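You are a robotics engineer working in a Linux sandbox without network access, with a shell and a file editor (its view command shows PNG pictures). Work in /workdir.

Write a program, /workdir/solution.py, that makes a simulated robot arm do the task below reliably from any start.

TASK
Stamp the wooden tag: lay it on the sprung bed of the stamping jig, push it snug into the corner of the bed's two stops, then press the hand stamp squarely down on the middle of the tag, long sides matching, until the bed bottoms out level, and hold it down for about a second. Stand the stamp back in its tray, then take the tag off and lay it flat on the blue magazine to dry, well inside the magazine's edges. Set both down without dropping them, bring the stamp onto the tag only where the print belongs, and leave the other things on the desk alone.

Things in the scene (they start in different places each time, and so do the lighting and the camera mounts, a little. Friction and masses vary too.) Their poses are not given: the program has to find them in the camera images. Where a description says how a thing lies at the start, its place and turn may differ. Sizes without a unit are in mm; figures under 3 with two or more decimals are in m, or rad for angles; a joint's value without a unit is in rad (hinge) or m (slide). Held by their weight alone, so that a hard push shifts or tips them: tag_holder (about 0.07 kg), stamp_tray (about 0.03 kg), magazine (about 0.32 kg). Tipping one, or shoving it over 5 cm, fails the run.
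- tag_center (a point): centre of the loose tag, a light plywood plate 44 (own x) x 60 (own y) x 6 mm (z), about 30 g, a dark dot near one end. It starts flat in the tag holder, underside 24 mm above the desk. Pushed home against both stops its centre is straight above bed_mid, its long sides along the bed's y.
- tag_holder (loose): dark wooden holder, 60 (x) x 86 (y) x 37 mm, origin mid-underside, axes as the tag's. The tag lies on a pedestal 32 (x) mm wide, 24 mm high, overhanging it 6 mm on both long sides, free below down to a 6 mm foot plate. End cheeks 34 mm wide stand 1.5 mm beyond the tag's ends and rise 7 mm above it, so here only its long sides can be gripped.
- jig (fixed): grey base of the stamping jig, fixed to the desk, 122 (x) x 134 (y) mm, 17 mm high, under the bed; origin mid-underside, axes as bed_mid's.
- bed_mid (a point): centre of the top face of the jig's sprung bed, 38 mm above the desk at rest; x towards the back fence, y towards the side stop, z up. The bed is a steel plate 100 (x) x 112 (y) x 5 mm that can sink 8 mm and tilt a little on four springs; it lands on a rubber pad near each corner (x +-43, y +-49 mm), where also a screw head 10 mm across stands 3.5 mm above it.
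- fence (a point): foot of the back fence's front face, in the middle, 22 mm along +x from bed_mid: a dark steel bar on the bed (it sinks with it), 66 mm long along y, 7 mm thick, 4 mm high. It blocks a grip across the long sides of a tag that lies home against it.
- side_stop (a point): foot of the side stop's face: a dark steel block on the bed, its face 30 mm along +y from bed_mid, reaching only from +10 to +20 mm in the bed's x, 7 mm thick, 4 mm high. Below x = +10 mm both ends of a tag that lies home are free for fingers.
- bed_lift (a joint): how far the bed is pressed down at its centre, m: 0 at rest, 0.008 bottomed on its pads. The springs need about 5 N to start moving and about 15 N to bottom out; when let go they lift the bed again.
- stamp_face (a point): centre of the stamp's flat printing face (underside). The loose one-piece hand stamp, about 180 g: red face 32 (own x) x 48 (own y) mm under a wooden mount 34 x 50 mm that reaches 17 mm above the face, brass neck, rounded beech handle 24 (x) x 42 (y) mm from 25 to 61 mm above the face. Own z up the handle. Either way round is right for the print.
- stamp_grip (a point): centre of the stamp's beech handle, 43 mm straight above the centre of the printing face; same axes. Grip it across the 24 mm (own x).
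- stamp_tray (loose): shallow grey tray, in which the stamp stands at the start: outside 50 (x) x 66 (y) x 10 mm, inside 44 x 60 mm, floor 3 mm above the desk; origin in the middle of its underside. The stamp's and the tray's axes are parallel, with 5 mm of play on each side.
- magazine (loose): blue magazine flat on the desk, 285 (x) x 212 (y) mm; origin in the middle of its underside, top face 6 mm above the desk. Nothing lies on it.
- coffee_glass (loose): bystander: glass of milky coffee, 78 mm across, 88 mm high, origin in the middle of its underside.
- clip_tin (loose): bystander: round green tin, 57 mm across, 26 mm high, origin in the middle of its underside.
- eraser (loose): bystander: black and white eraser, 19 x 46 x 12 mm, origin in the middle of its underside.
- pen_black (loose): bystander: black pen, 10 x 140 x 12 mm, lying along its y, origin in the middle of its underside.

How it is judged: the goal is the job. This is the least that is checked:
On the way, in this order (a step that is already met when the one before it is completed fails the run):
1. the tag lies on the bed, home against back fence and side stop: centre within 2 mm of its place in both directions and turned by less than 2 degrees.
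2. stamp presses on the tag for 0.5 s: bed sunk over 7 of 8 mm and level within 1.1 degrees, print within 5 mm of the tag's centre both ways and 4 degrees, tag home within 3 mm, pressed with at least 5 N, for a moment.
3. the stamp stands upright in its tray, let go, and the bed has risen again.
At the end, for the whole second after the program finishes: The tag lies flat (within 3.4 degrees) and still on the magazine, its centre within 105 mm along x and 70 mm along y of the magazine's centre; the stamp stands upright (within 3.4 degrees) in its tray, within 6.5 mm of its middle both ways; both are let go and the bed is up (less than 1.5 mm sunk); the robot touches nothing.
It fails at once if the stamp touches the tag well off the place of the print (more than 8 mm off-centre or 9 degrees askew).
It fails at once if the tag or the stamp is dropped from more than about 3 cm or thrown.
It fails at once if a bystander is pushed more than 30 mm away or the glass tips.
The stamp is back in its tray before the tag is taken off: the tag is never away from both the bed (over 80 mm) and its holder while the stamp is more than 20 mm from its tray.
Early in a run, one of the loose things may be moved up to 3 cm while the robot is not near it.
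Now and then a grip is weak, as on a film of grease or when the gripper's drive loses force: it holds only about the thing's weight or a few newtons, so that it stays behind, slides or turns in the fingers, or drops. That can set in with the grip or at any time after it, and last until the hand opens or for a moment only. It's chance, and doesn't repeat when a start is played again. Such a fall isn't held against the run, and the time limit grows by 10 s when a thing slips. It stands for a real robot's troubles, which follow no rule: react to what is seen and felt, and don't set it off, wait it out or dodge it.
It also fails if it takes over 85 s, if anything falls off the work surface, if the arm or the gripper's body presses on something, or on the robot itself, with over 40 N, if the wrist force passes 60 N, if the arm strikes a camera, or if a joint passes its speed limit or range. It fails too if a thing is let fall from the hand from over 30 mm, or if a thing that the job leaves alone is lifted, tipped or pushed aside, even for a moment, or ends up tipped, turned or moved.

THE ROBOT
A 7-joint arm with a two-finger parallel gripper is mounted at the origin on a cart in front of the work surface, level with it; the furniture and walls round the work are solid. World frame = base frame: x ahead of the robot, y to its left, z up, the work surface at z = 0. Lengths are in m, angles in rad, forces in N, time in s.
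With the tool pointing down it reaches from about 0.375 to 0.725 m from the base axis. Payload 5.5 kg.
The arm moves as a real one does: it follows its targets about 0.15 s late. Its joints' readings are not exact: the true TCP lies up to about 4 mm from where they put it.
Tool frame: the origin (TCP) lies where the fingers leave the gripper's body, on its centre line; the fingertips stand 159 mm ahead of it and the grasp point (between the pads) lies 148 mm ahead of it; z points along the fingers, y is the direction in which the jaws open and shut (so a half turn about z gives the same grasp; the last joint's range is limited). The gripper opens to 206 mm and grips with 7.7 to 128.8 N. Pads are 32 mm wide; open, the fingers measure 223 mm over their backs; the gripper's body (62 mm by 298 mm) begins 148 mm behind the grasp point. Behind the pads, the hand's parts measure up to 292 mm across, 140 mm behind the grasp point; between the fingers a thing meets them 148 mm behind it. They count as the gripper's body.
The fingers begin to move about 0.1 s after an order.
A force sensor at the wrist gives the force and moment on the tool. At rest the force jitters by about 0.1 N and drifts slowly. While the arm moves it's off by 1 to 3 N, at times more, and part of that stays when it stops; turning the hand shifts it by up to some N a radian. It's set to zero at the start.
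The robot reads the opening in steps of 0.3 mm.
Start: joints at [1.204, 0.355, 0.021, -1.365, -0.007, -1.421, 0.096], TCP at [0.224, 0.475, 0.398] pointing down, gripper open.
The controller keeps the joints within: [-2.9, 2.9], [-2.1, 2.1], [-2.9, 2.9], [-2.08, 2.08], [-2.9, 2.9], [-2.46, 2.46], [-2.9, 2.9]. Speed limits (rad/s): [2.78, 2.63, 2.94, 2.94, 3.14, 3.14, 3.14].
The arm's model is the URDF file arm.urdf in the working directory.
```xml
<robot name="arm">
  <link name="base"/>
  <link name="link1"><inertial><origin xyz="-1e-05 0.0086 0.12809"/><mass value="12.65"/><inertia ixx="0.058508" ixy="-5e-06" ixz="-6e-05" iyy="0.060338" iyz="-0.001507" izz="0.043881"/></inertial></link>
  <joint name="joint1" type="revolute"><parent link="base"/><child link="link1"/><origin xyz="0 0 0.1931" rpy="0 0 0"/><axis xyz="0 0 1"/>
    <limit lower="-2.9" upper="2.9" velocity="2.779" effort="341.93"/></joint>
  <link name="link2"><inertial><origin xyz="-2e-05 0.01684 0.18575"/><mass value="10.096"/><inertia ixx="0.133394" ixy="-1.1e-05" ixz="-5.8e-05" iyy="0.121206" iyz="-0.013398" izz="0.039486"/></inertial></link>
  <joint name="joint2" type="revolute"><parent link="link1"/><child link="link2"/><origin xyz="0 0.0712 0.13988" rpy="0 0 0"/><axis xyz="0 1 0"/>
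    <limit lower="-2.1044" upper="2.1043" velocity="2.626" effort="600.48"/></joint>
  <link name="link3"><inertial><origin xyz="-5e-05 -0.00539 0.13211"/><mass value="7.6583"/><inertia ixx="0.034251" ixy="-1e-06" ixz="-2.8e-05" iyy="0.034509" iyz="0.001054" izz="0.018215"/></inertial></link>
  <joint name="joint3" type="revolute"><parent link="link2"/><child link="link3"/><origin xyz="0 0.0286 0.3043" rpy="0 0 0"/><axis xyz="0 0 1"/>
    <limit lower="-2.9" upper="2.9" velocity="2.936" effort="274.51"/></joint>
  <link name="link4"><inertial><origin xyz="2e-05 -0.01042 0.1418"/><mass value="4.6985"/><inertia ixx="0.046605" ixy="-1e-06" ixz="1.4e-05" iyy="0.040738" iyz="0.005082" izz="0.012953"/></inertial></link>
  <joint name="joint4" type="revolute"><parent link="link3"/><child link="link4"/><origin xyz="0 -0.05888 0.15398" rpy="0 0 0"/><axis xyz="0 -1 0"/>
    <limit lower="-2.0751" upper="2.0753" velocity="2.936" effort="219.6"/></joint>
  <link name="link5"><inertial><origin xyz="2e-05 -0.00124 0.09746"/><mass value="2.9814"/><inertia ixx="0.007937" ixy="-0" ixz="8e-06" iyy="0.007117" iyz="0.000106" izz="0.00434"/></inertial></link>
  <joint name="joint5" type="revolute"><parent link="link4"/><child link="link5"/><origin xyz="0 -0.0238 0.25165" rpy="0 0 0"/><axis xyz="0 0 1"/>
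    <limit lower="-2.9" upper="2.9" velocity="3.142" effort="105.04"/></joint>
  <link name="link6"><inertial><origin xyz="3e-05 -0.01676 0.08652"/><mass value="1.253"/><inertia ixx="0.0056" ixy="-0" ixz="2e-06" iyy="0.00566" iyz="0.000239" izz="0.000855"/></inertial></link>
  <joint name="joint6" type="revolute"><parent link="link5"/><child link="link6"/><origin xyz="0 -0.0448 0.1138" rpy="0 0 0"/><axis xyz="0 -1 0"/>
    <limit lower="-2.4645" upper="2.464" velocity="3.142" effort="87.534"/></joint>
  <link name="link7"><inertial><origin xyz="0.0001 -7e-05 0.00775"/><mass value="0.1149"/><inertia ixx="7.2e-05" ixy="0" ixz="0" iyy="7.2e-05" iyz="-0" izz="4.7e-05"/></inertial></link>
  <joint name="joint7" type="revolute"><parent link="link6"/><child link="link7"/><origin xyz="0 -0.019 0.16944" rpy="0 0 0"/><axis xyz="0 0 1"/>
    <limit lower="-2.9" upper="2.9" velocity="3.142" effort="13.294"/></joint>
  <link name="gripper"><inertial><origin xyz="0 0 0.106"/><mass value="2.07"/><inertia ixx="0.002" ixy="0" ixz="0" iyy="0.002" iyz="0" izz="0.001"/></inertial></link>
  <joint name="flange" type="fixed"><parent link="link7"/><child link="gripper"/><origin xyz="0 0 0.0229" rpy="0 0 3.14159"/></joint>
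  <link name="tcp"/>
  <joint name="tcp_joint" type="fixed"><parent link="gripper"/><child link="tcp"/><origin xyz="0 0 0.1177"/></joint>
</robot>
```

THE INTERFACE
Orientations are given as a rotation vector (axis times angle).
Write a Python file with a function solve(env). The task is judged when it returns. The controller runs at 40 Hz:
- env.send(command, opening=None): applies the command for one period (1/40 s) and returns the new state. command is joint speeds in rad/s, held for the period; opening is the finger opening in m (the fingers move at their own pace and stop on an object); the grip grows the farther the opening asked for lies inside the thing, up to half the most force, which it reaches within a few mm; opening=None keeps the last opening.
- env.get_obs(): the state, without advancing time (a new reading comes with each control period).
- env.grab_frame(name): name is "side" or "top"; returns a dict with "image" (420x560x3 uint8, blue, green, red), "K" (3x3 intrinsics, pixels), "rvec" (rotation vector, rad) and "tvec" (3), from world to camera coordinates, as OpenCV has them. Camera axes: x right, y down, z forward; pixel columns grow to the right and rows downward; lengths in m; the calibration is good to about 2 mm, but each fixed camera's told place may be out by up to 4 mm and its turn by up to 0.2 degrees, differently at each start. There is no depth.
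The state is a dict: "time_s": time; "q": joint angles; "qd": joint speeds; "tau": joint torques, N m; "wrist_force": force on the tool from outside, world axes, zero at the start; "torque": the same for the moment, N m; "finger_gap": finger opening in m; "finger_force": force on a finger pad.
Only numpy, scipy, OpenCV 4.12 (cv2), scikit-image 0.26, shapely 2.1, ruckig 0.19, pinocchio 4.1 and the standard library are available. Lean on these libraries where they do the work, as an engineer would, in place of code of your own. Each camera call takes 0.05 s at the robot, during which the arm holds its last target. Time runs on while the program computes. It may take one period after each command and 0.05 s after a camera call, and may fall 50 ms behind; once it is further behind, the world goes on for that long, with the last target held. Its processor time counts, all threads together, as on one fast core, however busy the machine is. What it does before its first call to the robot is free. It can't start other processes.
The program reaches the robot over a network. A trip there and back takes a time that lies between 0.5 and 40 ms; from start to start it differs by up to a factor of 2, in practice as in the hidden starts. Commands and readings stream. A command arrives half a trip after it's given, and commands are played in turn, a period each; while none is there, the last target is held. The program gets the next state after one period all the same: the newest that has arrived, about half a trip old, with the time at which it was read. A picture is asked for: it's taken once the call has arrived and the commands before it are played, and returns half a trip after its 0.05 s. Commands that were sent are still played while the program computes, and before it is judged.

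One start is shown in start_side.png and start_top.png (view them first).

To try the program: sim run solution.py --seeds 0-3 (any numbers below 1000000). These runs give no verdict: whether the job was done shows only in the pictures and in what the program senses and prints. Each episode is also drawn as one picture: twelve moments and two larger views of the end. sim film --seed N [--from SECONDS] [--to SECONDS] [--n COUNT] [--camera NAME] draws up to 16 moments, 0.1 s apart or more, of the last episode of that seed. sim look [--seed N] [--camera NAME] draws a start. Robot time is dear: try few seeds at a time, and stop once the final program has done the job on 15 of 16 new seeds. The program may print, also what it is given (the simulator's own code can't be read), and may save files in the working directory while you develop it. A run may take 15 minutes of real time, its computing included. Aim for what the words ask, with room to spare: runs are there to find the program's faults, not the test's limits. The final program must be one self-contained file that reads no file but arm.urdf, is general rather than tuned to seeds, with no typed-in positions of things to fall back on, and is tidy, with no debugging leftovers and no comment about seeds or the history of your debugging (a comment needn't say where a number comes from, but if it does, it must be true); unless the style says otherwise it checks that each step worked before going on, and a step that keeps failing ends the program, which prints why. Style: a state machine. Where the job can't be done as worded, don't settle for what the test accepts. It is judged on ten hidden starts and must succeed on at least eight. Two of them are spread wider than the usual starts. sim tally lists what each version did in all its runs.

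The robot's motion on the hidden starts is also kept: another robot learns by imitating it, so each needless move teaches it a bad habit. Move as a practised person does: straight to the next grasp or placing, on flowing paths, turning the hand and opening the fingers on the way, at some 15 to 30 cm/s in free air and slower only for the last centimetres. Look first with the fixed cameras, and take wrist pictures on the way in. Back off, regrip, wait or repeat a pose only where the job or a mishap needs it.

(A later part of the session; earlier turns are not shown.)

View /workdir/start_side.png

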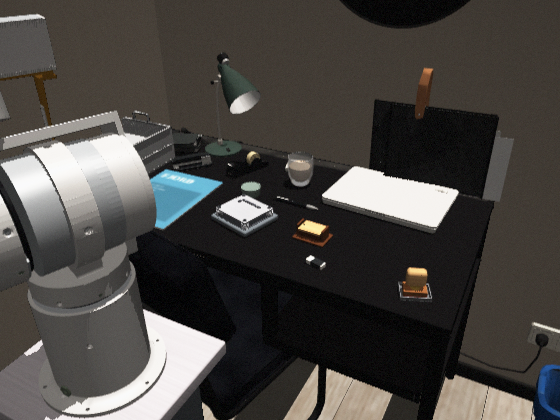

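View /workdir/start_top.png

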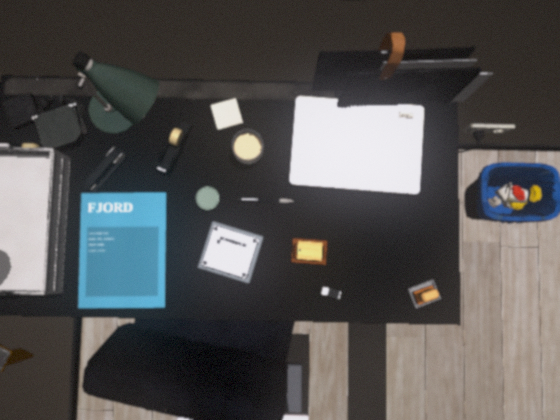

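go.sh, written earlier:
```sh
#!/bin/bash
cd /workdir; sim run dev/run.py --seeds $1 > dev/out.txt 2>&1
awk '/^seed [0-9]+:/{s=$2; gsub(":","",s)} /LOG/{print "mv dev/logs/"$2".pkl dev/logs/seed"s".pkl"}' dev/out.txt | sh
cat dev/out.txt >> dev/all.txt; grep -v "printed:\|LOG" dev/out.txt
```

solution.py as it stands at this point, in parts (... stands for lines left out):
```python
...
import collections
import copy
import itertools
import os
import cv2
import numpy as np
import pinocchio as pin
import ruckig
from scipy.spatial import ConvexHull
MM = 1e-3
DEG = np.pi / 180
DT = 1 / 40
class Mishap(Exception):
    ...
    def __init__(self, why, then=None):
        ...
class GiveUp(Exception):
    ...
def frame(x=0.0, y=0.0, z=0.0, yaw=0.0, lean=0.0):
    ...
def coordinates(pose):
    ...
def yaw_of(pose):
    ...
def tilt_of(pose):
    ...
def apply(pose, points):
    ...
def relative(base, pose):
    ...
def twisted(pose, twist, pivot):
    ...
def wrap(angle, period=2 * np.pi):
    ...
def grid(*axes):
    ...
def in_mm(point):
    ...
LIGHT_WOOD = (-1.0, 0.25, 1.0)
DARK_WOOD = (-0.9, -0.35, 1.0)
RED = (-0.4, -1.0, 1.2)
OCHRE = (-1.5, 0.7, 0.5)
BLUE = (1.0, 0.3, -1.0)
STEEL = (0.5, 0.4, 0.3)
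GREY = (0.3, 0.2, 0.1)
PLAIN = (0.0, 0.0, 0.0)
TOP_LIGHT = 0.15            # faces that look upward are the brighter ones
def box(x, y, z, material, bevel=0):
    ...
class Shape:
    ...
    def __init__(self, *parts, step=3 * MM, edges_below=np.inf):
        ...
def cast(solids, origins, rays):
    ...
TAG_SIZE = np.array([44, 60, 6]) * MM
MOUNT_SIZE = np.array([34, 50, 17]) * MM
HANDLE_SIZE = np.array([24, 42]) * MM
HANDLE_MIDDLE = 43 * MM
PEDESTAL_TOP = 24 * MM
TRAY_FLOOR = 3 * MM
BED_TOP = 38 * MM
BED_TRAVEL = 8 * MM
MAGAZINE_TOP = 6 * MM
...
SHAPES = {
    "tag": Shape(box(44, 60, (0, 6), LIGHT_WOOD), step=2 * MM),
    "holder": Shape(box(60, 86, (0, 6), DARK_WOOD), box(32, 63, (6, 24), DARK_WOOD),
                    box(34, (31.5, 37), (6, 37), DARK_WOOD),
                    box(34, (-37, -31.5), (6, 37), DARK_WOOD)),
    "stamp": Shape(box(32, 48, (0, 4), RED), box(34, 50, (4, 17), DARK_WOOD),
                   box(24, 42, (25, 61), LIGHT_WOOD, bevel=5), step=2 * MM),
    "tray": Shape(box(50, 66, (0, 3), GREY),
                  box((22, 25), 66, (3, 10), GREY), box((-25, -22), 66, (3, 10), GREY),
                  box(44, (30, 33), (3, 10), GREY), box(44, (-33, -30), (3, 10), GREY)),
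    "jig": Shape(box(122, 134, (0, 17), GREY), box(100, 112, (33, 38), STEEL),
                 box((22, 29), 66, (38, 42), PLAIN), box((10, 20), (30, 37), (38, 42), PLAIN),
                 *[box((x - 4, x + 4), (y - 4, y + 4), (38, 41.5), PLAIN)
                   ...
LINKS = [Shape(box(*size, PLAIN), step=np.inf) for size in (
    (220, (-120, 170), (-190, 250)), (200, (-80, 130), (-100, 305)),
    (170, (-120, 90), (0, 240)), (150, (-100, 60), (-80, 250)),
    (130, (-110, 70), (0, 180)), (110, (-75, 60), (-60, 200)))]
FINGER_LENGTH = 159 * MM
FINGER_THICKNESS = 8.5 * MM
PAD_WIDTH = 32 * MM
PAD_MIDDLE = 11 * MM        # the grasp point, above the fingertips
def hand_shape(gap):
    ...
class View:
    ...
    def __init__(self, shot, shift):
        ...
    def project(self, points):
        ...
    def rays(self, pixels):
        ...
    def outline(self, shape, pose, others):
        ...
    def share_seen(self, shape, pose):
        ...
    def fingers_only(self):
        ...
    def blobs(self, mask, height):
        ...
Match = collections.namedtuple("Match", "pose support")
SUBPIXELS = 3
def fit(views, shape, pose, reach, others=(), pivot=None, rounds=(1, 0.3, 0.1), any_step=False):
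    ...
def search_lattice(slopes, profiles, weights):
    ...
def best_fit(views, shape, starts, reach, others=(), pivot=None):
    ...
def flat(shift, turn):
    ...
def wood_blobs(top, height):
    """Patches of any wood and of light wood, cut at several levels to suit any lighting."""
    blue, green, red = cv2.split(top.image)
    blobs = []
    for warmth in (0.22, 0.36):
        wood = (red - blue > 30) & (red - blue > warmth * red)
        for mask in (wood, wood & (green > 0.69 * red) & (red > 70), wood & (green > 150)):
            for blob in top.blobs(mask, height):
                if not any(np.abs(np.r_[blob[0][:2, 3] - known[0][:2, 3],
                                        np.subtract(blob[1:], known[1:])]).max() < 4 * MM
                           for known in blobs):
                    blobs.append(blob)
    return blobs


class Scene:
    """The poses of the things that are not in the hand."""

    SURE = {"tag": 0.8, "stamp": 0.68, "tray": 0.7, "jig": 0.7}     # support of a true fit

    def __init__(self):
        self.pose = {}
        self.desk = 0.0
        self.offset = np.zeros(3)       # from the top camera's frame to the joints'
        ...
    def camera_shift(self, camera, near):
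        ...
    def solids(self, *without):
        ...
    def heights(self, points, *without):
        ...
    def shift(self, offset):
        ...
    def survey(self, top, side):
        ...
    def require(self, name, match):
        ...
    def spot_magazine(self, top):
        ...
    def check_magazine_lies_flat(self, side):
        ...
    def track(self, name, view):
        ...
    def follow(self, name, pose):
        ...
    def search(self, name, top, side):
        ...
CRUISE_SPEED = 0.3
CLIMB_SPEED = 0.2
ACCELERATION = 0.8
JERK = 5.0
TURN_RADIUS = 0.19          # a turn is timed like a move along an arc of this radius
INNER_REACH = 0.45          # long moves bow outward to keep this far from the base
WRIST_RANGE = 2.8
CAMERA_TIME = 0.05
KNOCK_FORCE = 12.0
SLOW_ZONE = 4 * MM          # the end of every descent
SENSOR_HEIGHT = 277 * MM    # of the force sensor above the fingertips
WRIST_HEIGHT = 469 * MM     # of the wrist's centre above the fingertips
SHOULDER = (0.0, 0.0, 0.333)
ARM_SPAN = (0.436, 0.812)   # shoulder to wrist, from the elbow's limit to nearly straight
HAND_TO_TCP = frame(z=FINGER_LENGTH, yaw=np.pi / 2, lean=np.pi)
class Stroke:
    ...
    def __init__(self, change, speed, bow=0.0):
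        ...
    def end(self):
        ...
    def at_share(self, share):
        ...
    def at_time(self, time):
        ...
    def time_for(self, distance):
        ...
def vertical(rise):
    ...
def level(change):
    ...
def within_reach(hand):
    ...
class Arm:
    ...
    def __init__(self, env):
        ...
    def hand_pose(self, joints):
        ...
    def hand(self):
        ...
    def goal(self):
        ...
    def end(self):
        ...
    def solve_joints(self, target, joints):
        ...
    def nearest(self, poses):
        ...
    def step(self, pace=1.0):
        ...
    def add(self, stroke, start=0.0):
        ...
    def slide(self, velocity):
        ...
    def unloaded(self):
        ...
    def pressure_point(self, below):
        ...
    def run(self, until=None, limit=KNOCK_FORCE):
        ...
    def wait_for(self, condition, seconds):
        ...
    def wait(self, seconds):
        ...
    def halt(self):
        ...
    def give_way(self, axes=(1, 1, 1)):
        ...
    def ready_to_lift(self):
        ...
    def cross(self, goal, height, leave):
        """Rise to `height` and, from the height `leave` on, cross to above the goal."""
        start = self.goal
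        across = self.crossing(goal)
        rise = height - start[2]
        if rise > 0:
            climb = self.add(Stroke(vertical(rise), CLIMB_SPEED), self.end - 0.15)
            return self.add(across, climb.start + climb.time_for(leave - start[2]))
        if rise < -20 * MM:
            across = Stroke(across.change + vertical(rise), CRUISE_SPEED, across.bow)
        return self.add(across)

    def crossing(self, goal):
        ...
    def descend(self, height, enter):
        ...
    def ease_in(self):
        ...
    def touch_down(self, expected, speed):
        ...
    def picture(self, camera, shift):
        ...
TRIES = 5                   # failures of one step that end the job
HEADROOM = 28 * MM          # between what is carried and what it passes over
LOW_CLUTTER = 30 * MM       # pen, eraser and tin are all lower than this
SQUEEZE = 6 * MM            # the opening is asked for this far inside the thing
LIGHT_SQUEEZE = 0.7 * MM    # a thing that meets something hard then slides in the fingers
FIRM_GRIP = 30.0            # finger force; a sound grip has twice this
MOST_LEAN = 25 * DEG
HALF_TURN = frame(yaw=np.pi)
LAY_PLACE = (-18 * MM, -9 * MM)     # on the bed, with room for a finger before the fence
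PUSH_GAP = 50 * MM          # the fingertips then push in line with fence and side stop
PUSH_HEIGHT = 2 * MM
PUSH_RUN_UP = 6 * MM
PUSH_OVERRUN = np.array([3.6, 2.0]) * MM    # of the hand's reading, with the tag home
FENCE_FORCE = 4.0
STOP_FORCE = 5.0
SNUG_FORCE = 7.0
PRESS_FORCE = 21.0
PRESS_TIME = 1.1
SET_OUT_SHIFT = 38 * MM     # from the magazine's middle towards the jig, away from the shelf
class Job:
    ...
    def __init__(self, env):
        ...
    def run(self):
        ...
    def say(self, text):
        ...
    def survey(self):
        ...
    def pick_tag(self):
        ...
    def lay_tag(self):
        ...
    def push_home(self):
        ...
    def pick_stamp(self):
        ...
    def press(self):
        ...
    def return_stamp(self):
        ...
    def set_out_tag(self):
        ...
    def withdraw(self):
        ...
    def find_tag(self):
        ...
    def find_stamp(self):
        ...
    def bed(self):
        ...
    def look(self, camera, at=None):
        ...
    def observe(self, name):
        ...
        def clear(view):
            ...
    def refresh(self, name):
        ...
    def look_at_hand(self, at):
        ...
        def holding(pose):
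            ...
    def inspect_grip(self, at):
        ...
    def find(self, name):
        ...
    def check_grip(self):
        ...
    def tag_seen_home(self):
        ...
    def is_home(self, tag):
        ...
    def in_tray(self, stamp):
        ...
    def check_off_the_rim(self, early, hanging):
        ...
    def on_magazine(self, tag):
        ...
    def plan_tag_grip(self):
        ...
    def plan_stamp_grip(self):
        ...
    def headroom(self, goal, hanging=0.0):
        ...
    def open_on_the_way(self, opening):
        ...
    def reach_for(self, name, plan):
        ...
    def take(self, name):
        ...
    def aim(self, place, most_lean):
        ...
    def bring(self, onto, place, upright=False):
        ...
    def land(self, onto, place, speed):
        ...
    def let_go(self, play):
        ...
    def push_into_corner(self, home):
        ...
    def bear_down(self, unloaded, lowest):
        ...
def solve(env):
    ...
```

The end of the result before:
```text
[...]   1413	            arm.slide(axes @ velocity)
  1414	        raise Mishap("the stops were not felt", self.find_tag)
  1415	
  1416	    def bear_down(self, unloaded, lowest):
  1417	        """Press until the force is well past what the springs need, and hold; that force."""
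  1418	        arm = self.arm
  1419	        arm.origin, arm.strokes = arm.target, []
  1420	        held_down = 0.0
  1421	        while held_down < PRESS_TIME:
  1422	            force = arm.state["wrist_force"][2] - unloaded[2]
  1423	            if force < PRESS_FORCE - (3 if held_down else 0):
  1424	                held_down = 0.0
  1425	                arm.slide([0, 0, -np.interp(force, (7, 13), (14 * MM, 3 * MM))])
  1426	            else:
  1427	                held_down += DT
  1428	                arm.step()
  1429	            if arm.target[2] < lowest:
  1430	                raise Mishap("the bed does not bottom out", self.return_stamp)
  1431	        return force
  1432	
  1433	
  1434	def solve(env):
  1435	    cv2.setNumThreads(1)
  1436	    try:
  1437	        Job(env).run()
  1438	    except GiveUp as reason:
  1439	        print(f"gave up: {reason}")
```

```bash
cd /workdir && python3 - <<'EOF'
s=open('solution.py').read()
def rep(a,b):
    global s
    assert s.count(a)==1,a
    s=s.replace(a,b)
rep('''SURE = {"tag": 0.8, "stamp": 0.68, "tray": 0.7, "jig": 0.7}     # support of a true fit''','''SURE = {"tag": 0.8, "stamp": 0.68, "tray": 0.7}     # support of a true fit''')
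rep('''            return self.add(across, climb.start + climb.time_for(leave - start[2]))
        if rise < -20 * MM:
            across = Stroke(across.change + vertical(rise), CRUISE_SPEED, across.bow)
        return self.add(across)
''','''            self.add(across, climb.start + climb.time_for(leave - start[2]))
        elif rise < -20 * MM:
            self.add(Stroke(across.change + vertical(rise), CRUISE_SPEED, across.bow))
        else:
            self.add(across)
''')
open('solution.py','w').write(s)
EOF
grep -n "= arm.cross(\|= self.cross(" solution.py; ls dev/inject* ; sim run solution.py --seeds 200-203
```

```text
dev/inject_off.py
seed 200: ran (31.43 s, 0.17 s of it while the program computed)
  peaks (forces smoothed over 0.04 s; joint_speed as a share of its limit): {'wrist_N': 28.16, 'joint_speed': 0.66}
  printed:
      0.0 s  survey
      0.1 s  pick_tag
      4.5 s  lay_tag
      7.0 s  push_home
     11.1 s  pick_stamp
     13.5 s    tag seen (0.9, 0.1) mm and -0.2 deg from home
     13.8 s  press
     14.1 s    the grip on the stamp has gone weak
     14.1 s  pick_stamp
     14.5 s    tag seen (0.9, 0.1) mm and -0.1 deg from home
     14.7 s  press
     19.3 s    pressed with 26 N, 7.9 mm deep
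     19.7 s  return_stamp
     23.4 s  pick_tag
     25.7 s    stamp seen (1.2, -0.6) mm from the tray's middle
     26.0 s  set_out_tag
     29.3 s  withdraw
     30.1 s    tag seen (36.0, -1.4) mm from the magazine's middle
     30.1 s  done
seed 201: ran (34.33 s, 0.17 s of it while the program computed)
  peaks (forces smoothed over 0.04 s; joint_speed as a share of its limit): {'wrist_N': 31.74, 'joint_speed': 0.62}
  printed:
      0.0 s  survey
      0.1 s  pick_tag
      4.4 s  lay_tag
      7.4 s  push_home
     11.9 s  pick_stamp
     15.1 s    tag seen (0.3, -0.5) mm and 0.1 deg from home
     15.3 s  press
     15.6 s    the hand ran into something
     15.6 s  press
     20.9 s    pressed with 28 N, 7.8 mm deep
     21.3 s  return_stamp
     25.7 s  pick_tag
     28.8 s    stamp seen (0.7, -0.4) mm from the tray's middle
     29.1 s  set_out_tag
     32.1 s  withdraw
     33.0 s    tag seen (35.2, -1.7) mm from the magazine's middle
     33.0 s  done
seed 202: ran (29.41 s, 0.17 s of it while the program computed)
  peaks (forces smoothed over 0.04 s; joint_speed as a share of its limit): {'wrist_N': 33.22, 'joint_speed': 0.56}
  printed:
      0.0 s  survey
      0.1 s  pick_tag
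      4.3 s  lay_tag
      6.8 s  push_home
     10.6 s  pick_stamp
     12.8 s    tag seen (-0.3, -0.0) mm and -0.6 deg from home
     13.1 s  press
     13.3 s    the hand ran into something
     13.3 s  press
     17.5 s    pressed with 30 N, 7.7 mm deep
     18.0 s  return_stamp
     21.3 s  pick_tag
     23.6 s    stamp seen (0.2, -1.0) mm from the tray's middle
     23.9 s  set_out_tag
     27.2 s  withdraw
     28.1 s    tag seen (35.3, -0.6) mm from the magazine's middle
     28.1 s  done
seed 203: ran (31.76 s, 0.2 s of it while the program computed)
  peaks (forces smoothed over 0.04 s; joint_speed as a share of its limit): {'wrist_N': 33.98, 'joint_speed': 0.64}
  printed:
      0.0 s  survey
      0.1 s  pick_tag
      4.7 s  lay_tag
      7.7 s  push_home
     11.4 s  pick_stamp
     13.6 s    tag seen (0.3, 0.2) mm and 0.3 deg from home
     13.9 s  press
     14.2 s    the hand ran into something
     14.2 s  press
     18.5 s    pressed with 27 N, 7.6 mm deep
     18.9 s  return_stamp
     22.3 s  pick_tag
     24.6 s    stamp seen (-0.2, -0.9) mm from the tray's middle
     25.0 s  set_out_tag
     29.7 s  withdraw
    gave up: the tag is on the magazine, but not flat: the magazine is wedged askew
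seed 200 drawn, picture: /workdir/pics/film_97_200.png
seed 201 drawn, picture: /workdir/pics/film_97_201.png
seed 202 drawn, picture: /workdir/pics/film_97_202.png
seed 203 drawn, picture: /workdir/pics/film_97_203.png
4 run
```

View /workdir/pics/film_97_203.png

```bash
cd /workdir && cat dev/go.sh dev/run.py dev/lg.py; ls dev dev/logs
```

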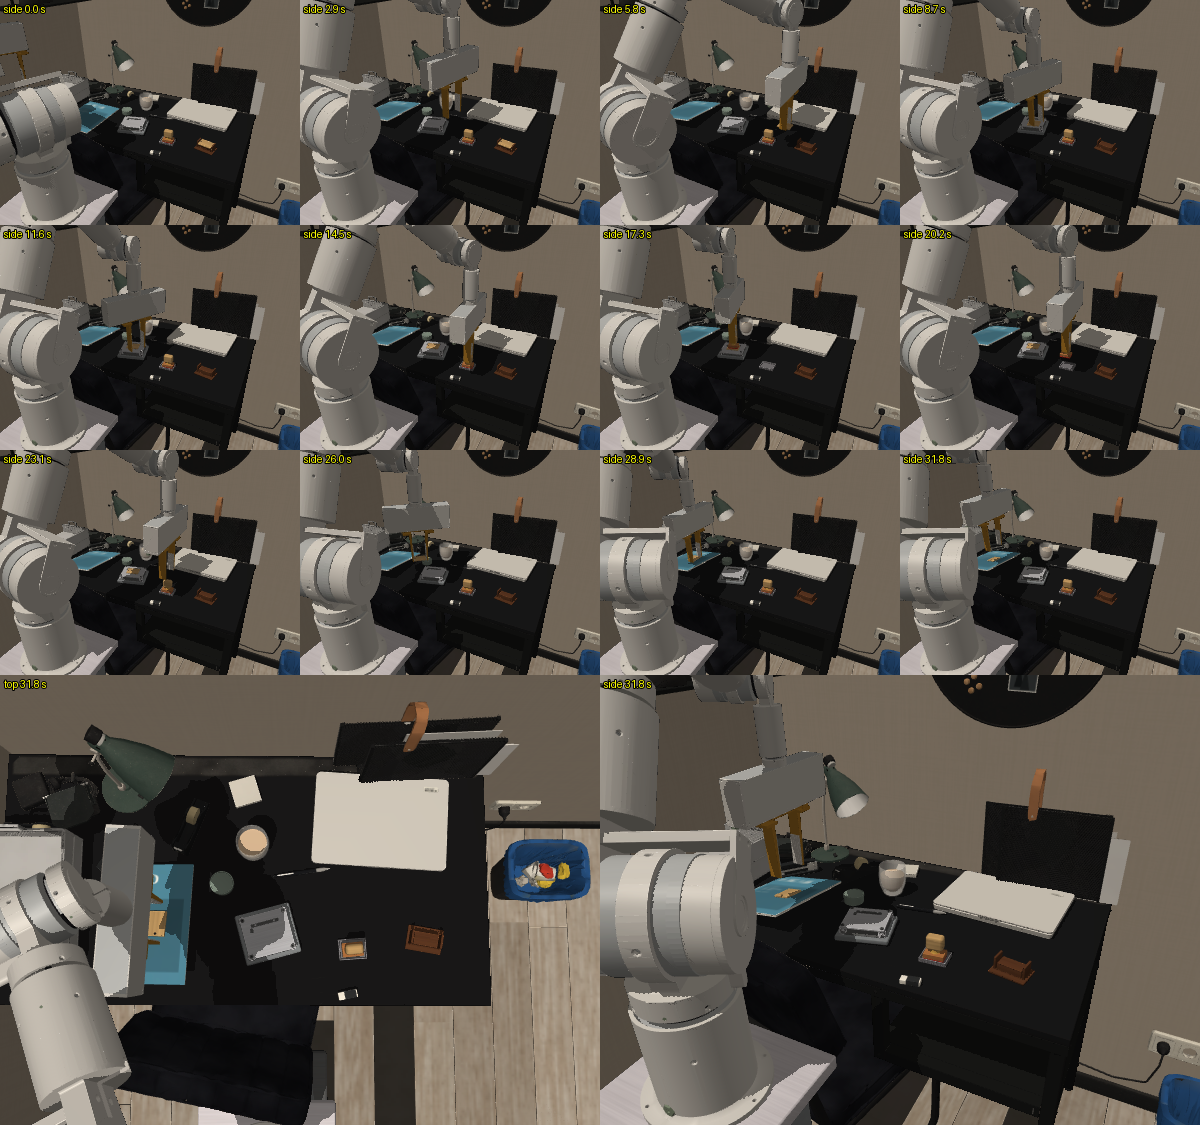

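```text
#!/bin/bash
cd /workdir; sim run dev/run.py --seeds $1 > dev/out.txt 2>&1
awk '/^seed [0-9]+:/{s=$2; gsub(":","",s)} /LOG/{print "mv dev/logs/"$2".pkl dev/logs/seed"s".pkl"}' dev/out.txt | sh
cat dev/out.txt >> dev/all.txt; grep -v "printed:\|LOG" dev/out.txt
import sys,os,pickle,time,numpy as np,traceback
sys.path.insert(0,'/workdir')
import importlib.util
spec=importlib.util.spec_from_file_location('solution','/workdir/solution.py'); S=importlib.util.module_from_spec(spec); spec.loader.exec_module(S)
np.set_printoptions(precision=1,suppress=True)
class Rec:
    def __init__(s,env): s.env=env; s.F=None; s.job=None; s.buf=[]
    def put(s,x):
        s.buf.append(x)
        if s.F:
            for b in s.buf: pickle.dump(b,s.F)
            s.buf=[]; s.F.flush()
    def get_obs(s): return s.env.get_obs()
    def send(s,c,o=None):
        r=s.env.send(c,o); s.put(('s',r,s.job.arm.target.copy(),o)); return r
    def grab_frame(s,n):
        f=s.env.grab_frame(n)
        if s.F is None:
            k='%07d'%int(abs(f['tvec'][0]*1e9)%1e7); print('LOG',k); s.F=open(f'/workdir/dev/logs/{k}.pkl','wb')
        j=s.job
        s.put(('f',n,f,s.env.get_obs(),j.arm.state,{k:v.copy() for k,v in j.scene.pose.items()},{n:j.shift_used},j.held,j.grip)); return f
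def solve(env):
    r=Rec(env); S.cv2.setNumThreads(1)
    j=r.job=S.Job(r); say=j.say
    def say2(t): say(t); r.put(('m',j.arm.state['time_s'],t))
    j.say=say2
    pic=j.arm.picture
    def pic2(c,sh): j.shift_used=sh.copy(); return pic(c,sh)
    j.arm.picture=pic2
    if os.path.exists('/workdir/dev/inject.py'): exec(open('/workdir/dev/inject.py').read(),dict(S=S,j=j,r=r,np=np))
    try: j.run()
    except S.GiveUp as e: print('gave up:',e)
import sys,pickle,numpy as np; sys.path.insert(0,'/workdir'); from solution import *
np.set_printoptions(precision=1,suppress=True,linewidth=200)
def load(seed):
    L=[];F=open(f'/workdir/dev/logs/seed{seed}.pkl','rb')
    try:
        while 1: L.append(pickle.load(F))
    except Exception: pass
    return L
class E:
    def __init__(s,o): s.o=o
    def get_obs(s): return s.o
    def grab_frame(s,n): s.o=s.after; return s.f
def mkarm(L): return Arm(E([x for x in L if x[0]=='s'][0][1]))
def view(arm,x):
    arm.env.f=x[2]; arm.env.after=x[3]; arm.state=x[4]; v=arm.picture(x[1],x[6][x[1]]); v.raw=x[2]['image']; return v
def draw(v,items,c,size=(70,70),k=6):
    u=v.project(c).round().astype(int); x0,y0=max(0,u[0]-size[0]//2),max(0,u[1]-size[1]//2)
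    src=np.pad(v.raw,((0,300),(0,300),(0,0)))
    im=cv2.resize(np.uint8(255*(src[y0:y0+size[1],x0:x0+size[0]]/255)**.7),None,fx=k,fy=k,interpolation=cv2.INTER_NEAREST)
    for i,(s,T) in enumerate(items):
        if len(s.points)<5: continue
        for p in v.outline(s,T,items[:i]+items[i+1:]+v.robot[1:])[1]: cv2.circle(im,tuple(((p-[x0,y0]+.5)*k).astype(int).tolist()),1,[(0,255,0),(255,0,255),(255,255,0)][i%3],-1)
    return im
if __name__=='__main__':
    L=load(sys.argv[1]); a,b=float(sys.argv[2]),float(sys.argv[3]); n=int(sys.argv[4]); ref=sys.argv[5] if len(sys.argv)>5 else None
    arm=mkarm(L); B=np.eye(4); i=0
    for x in L:
        if x[0]=='f' and ref in x[5] and x[3]['time_s']<a: B=x[5][ref]
        if x[0]=='m' and a<x[1]<b: print('    ##',x[2])
        if x[0]=='f' and a<x[3]['time_s']<b: print('    pic',x[1],x[4]['time_s'],x[3]['time_s'])
        if x[0]=='s' and a<x[1]['time_s']<b:
            i+=1
            if i%n==0:
                o=x[1]; H=arm.hand_pose(o['q'])
                print('%.3f'%o['time_s'],'cmd',relative(B,frame(*x[2]))[:3,3]*1e3,'act',relative(B,H)[:3,3]*1e3,'%.1f'%(yaw_of(relative(B,H))/DEG),'F',o['wrist_force']@B[:3,:3],'gap %.1f %.0f'%(o['finger_gap']*1e3,o['finger_force']))
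dev:
all.txt
ed.py
exp1.pkl
exp1.py
exp2.pkl
exp2.py
exp3.py
exp3_288.pkl
exp3_312.pkl
g.txt
go.sh
grab.py
grab2.py
inject_off.py
j.pkl
job.txt
kin.py
lg.py
logs
map.txt
mont.py
out.txt
p1.py
p10.py
p11.py
p12.py
p2.py
p3.py
p4.py
p5.py
p6.py
p7.py
p8.py
p9.py
pics.py
run.py
scenario.txt
seed0.pkl
seed1.pkl
seed10.pkl
seed11.pkl
seed2.pkl
seed3.pkl
seed4.pkl
seed5.pkl
seed6.pkl
seed7.pkl
seed8.pkl
seed9.pkl
starts
t1.py
t10.py
t11.py
t12.py
t13.py
t2.py
t3.py
t4.py
t5.py
t6.py
t7.py
t8.py
t9.py
v4.py
vis.py
with_dbg.py
zoom.py

dev/logs:
seed0.pkl
seed1.pkl
seed10.pkl
seed102.pkl
seed107.pkl
seed108.pkl
seed11.pkl
seed112.pkl
seed113.pkl
seed12.pkl
seed13.pkl
seed135.pkl
seed14.pkl
seed15.pkl
seed16.pkl
seed2.pkl
seed3.pkl
seed4.pkl
seed5.pkl
seed6.pkl
seed7.pkl
seed8.pkl
seed9.pkl
```

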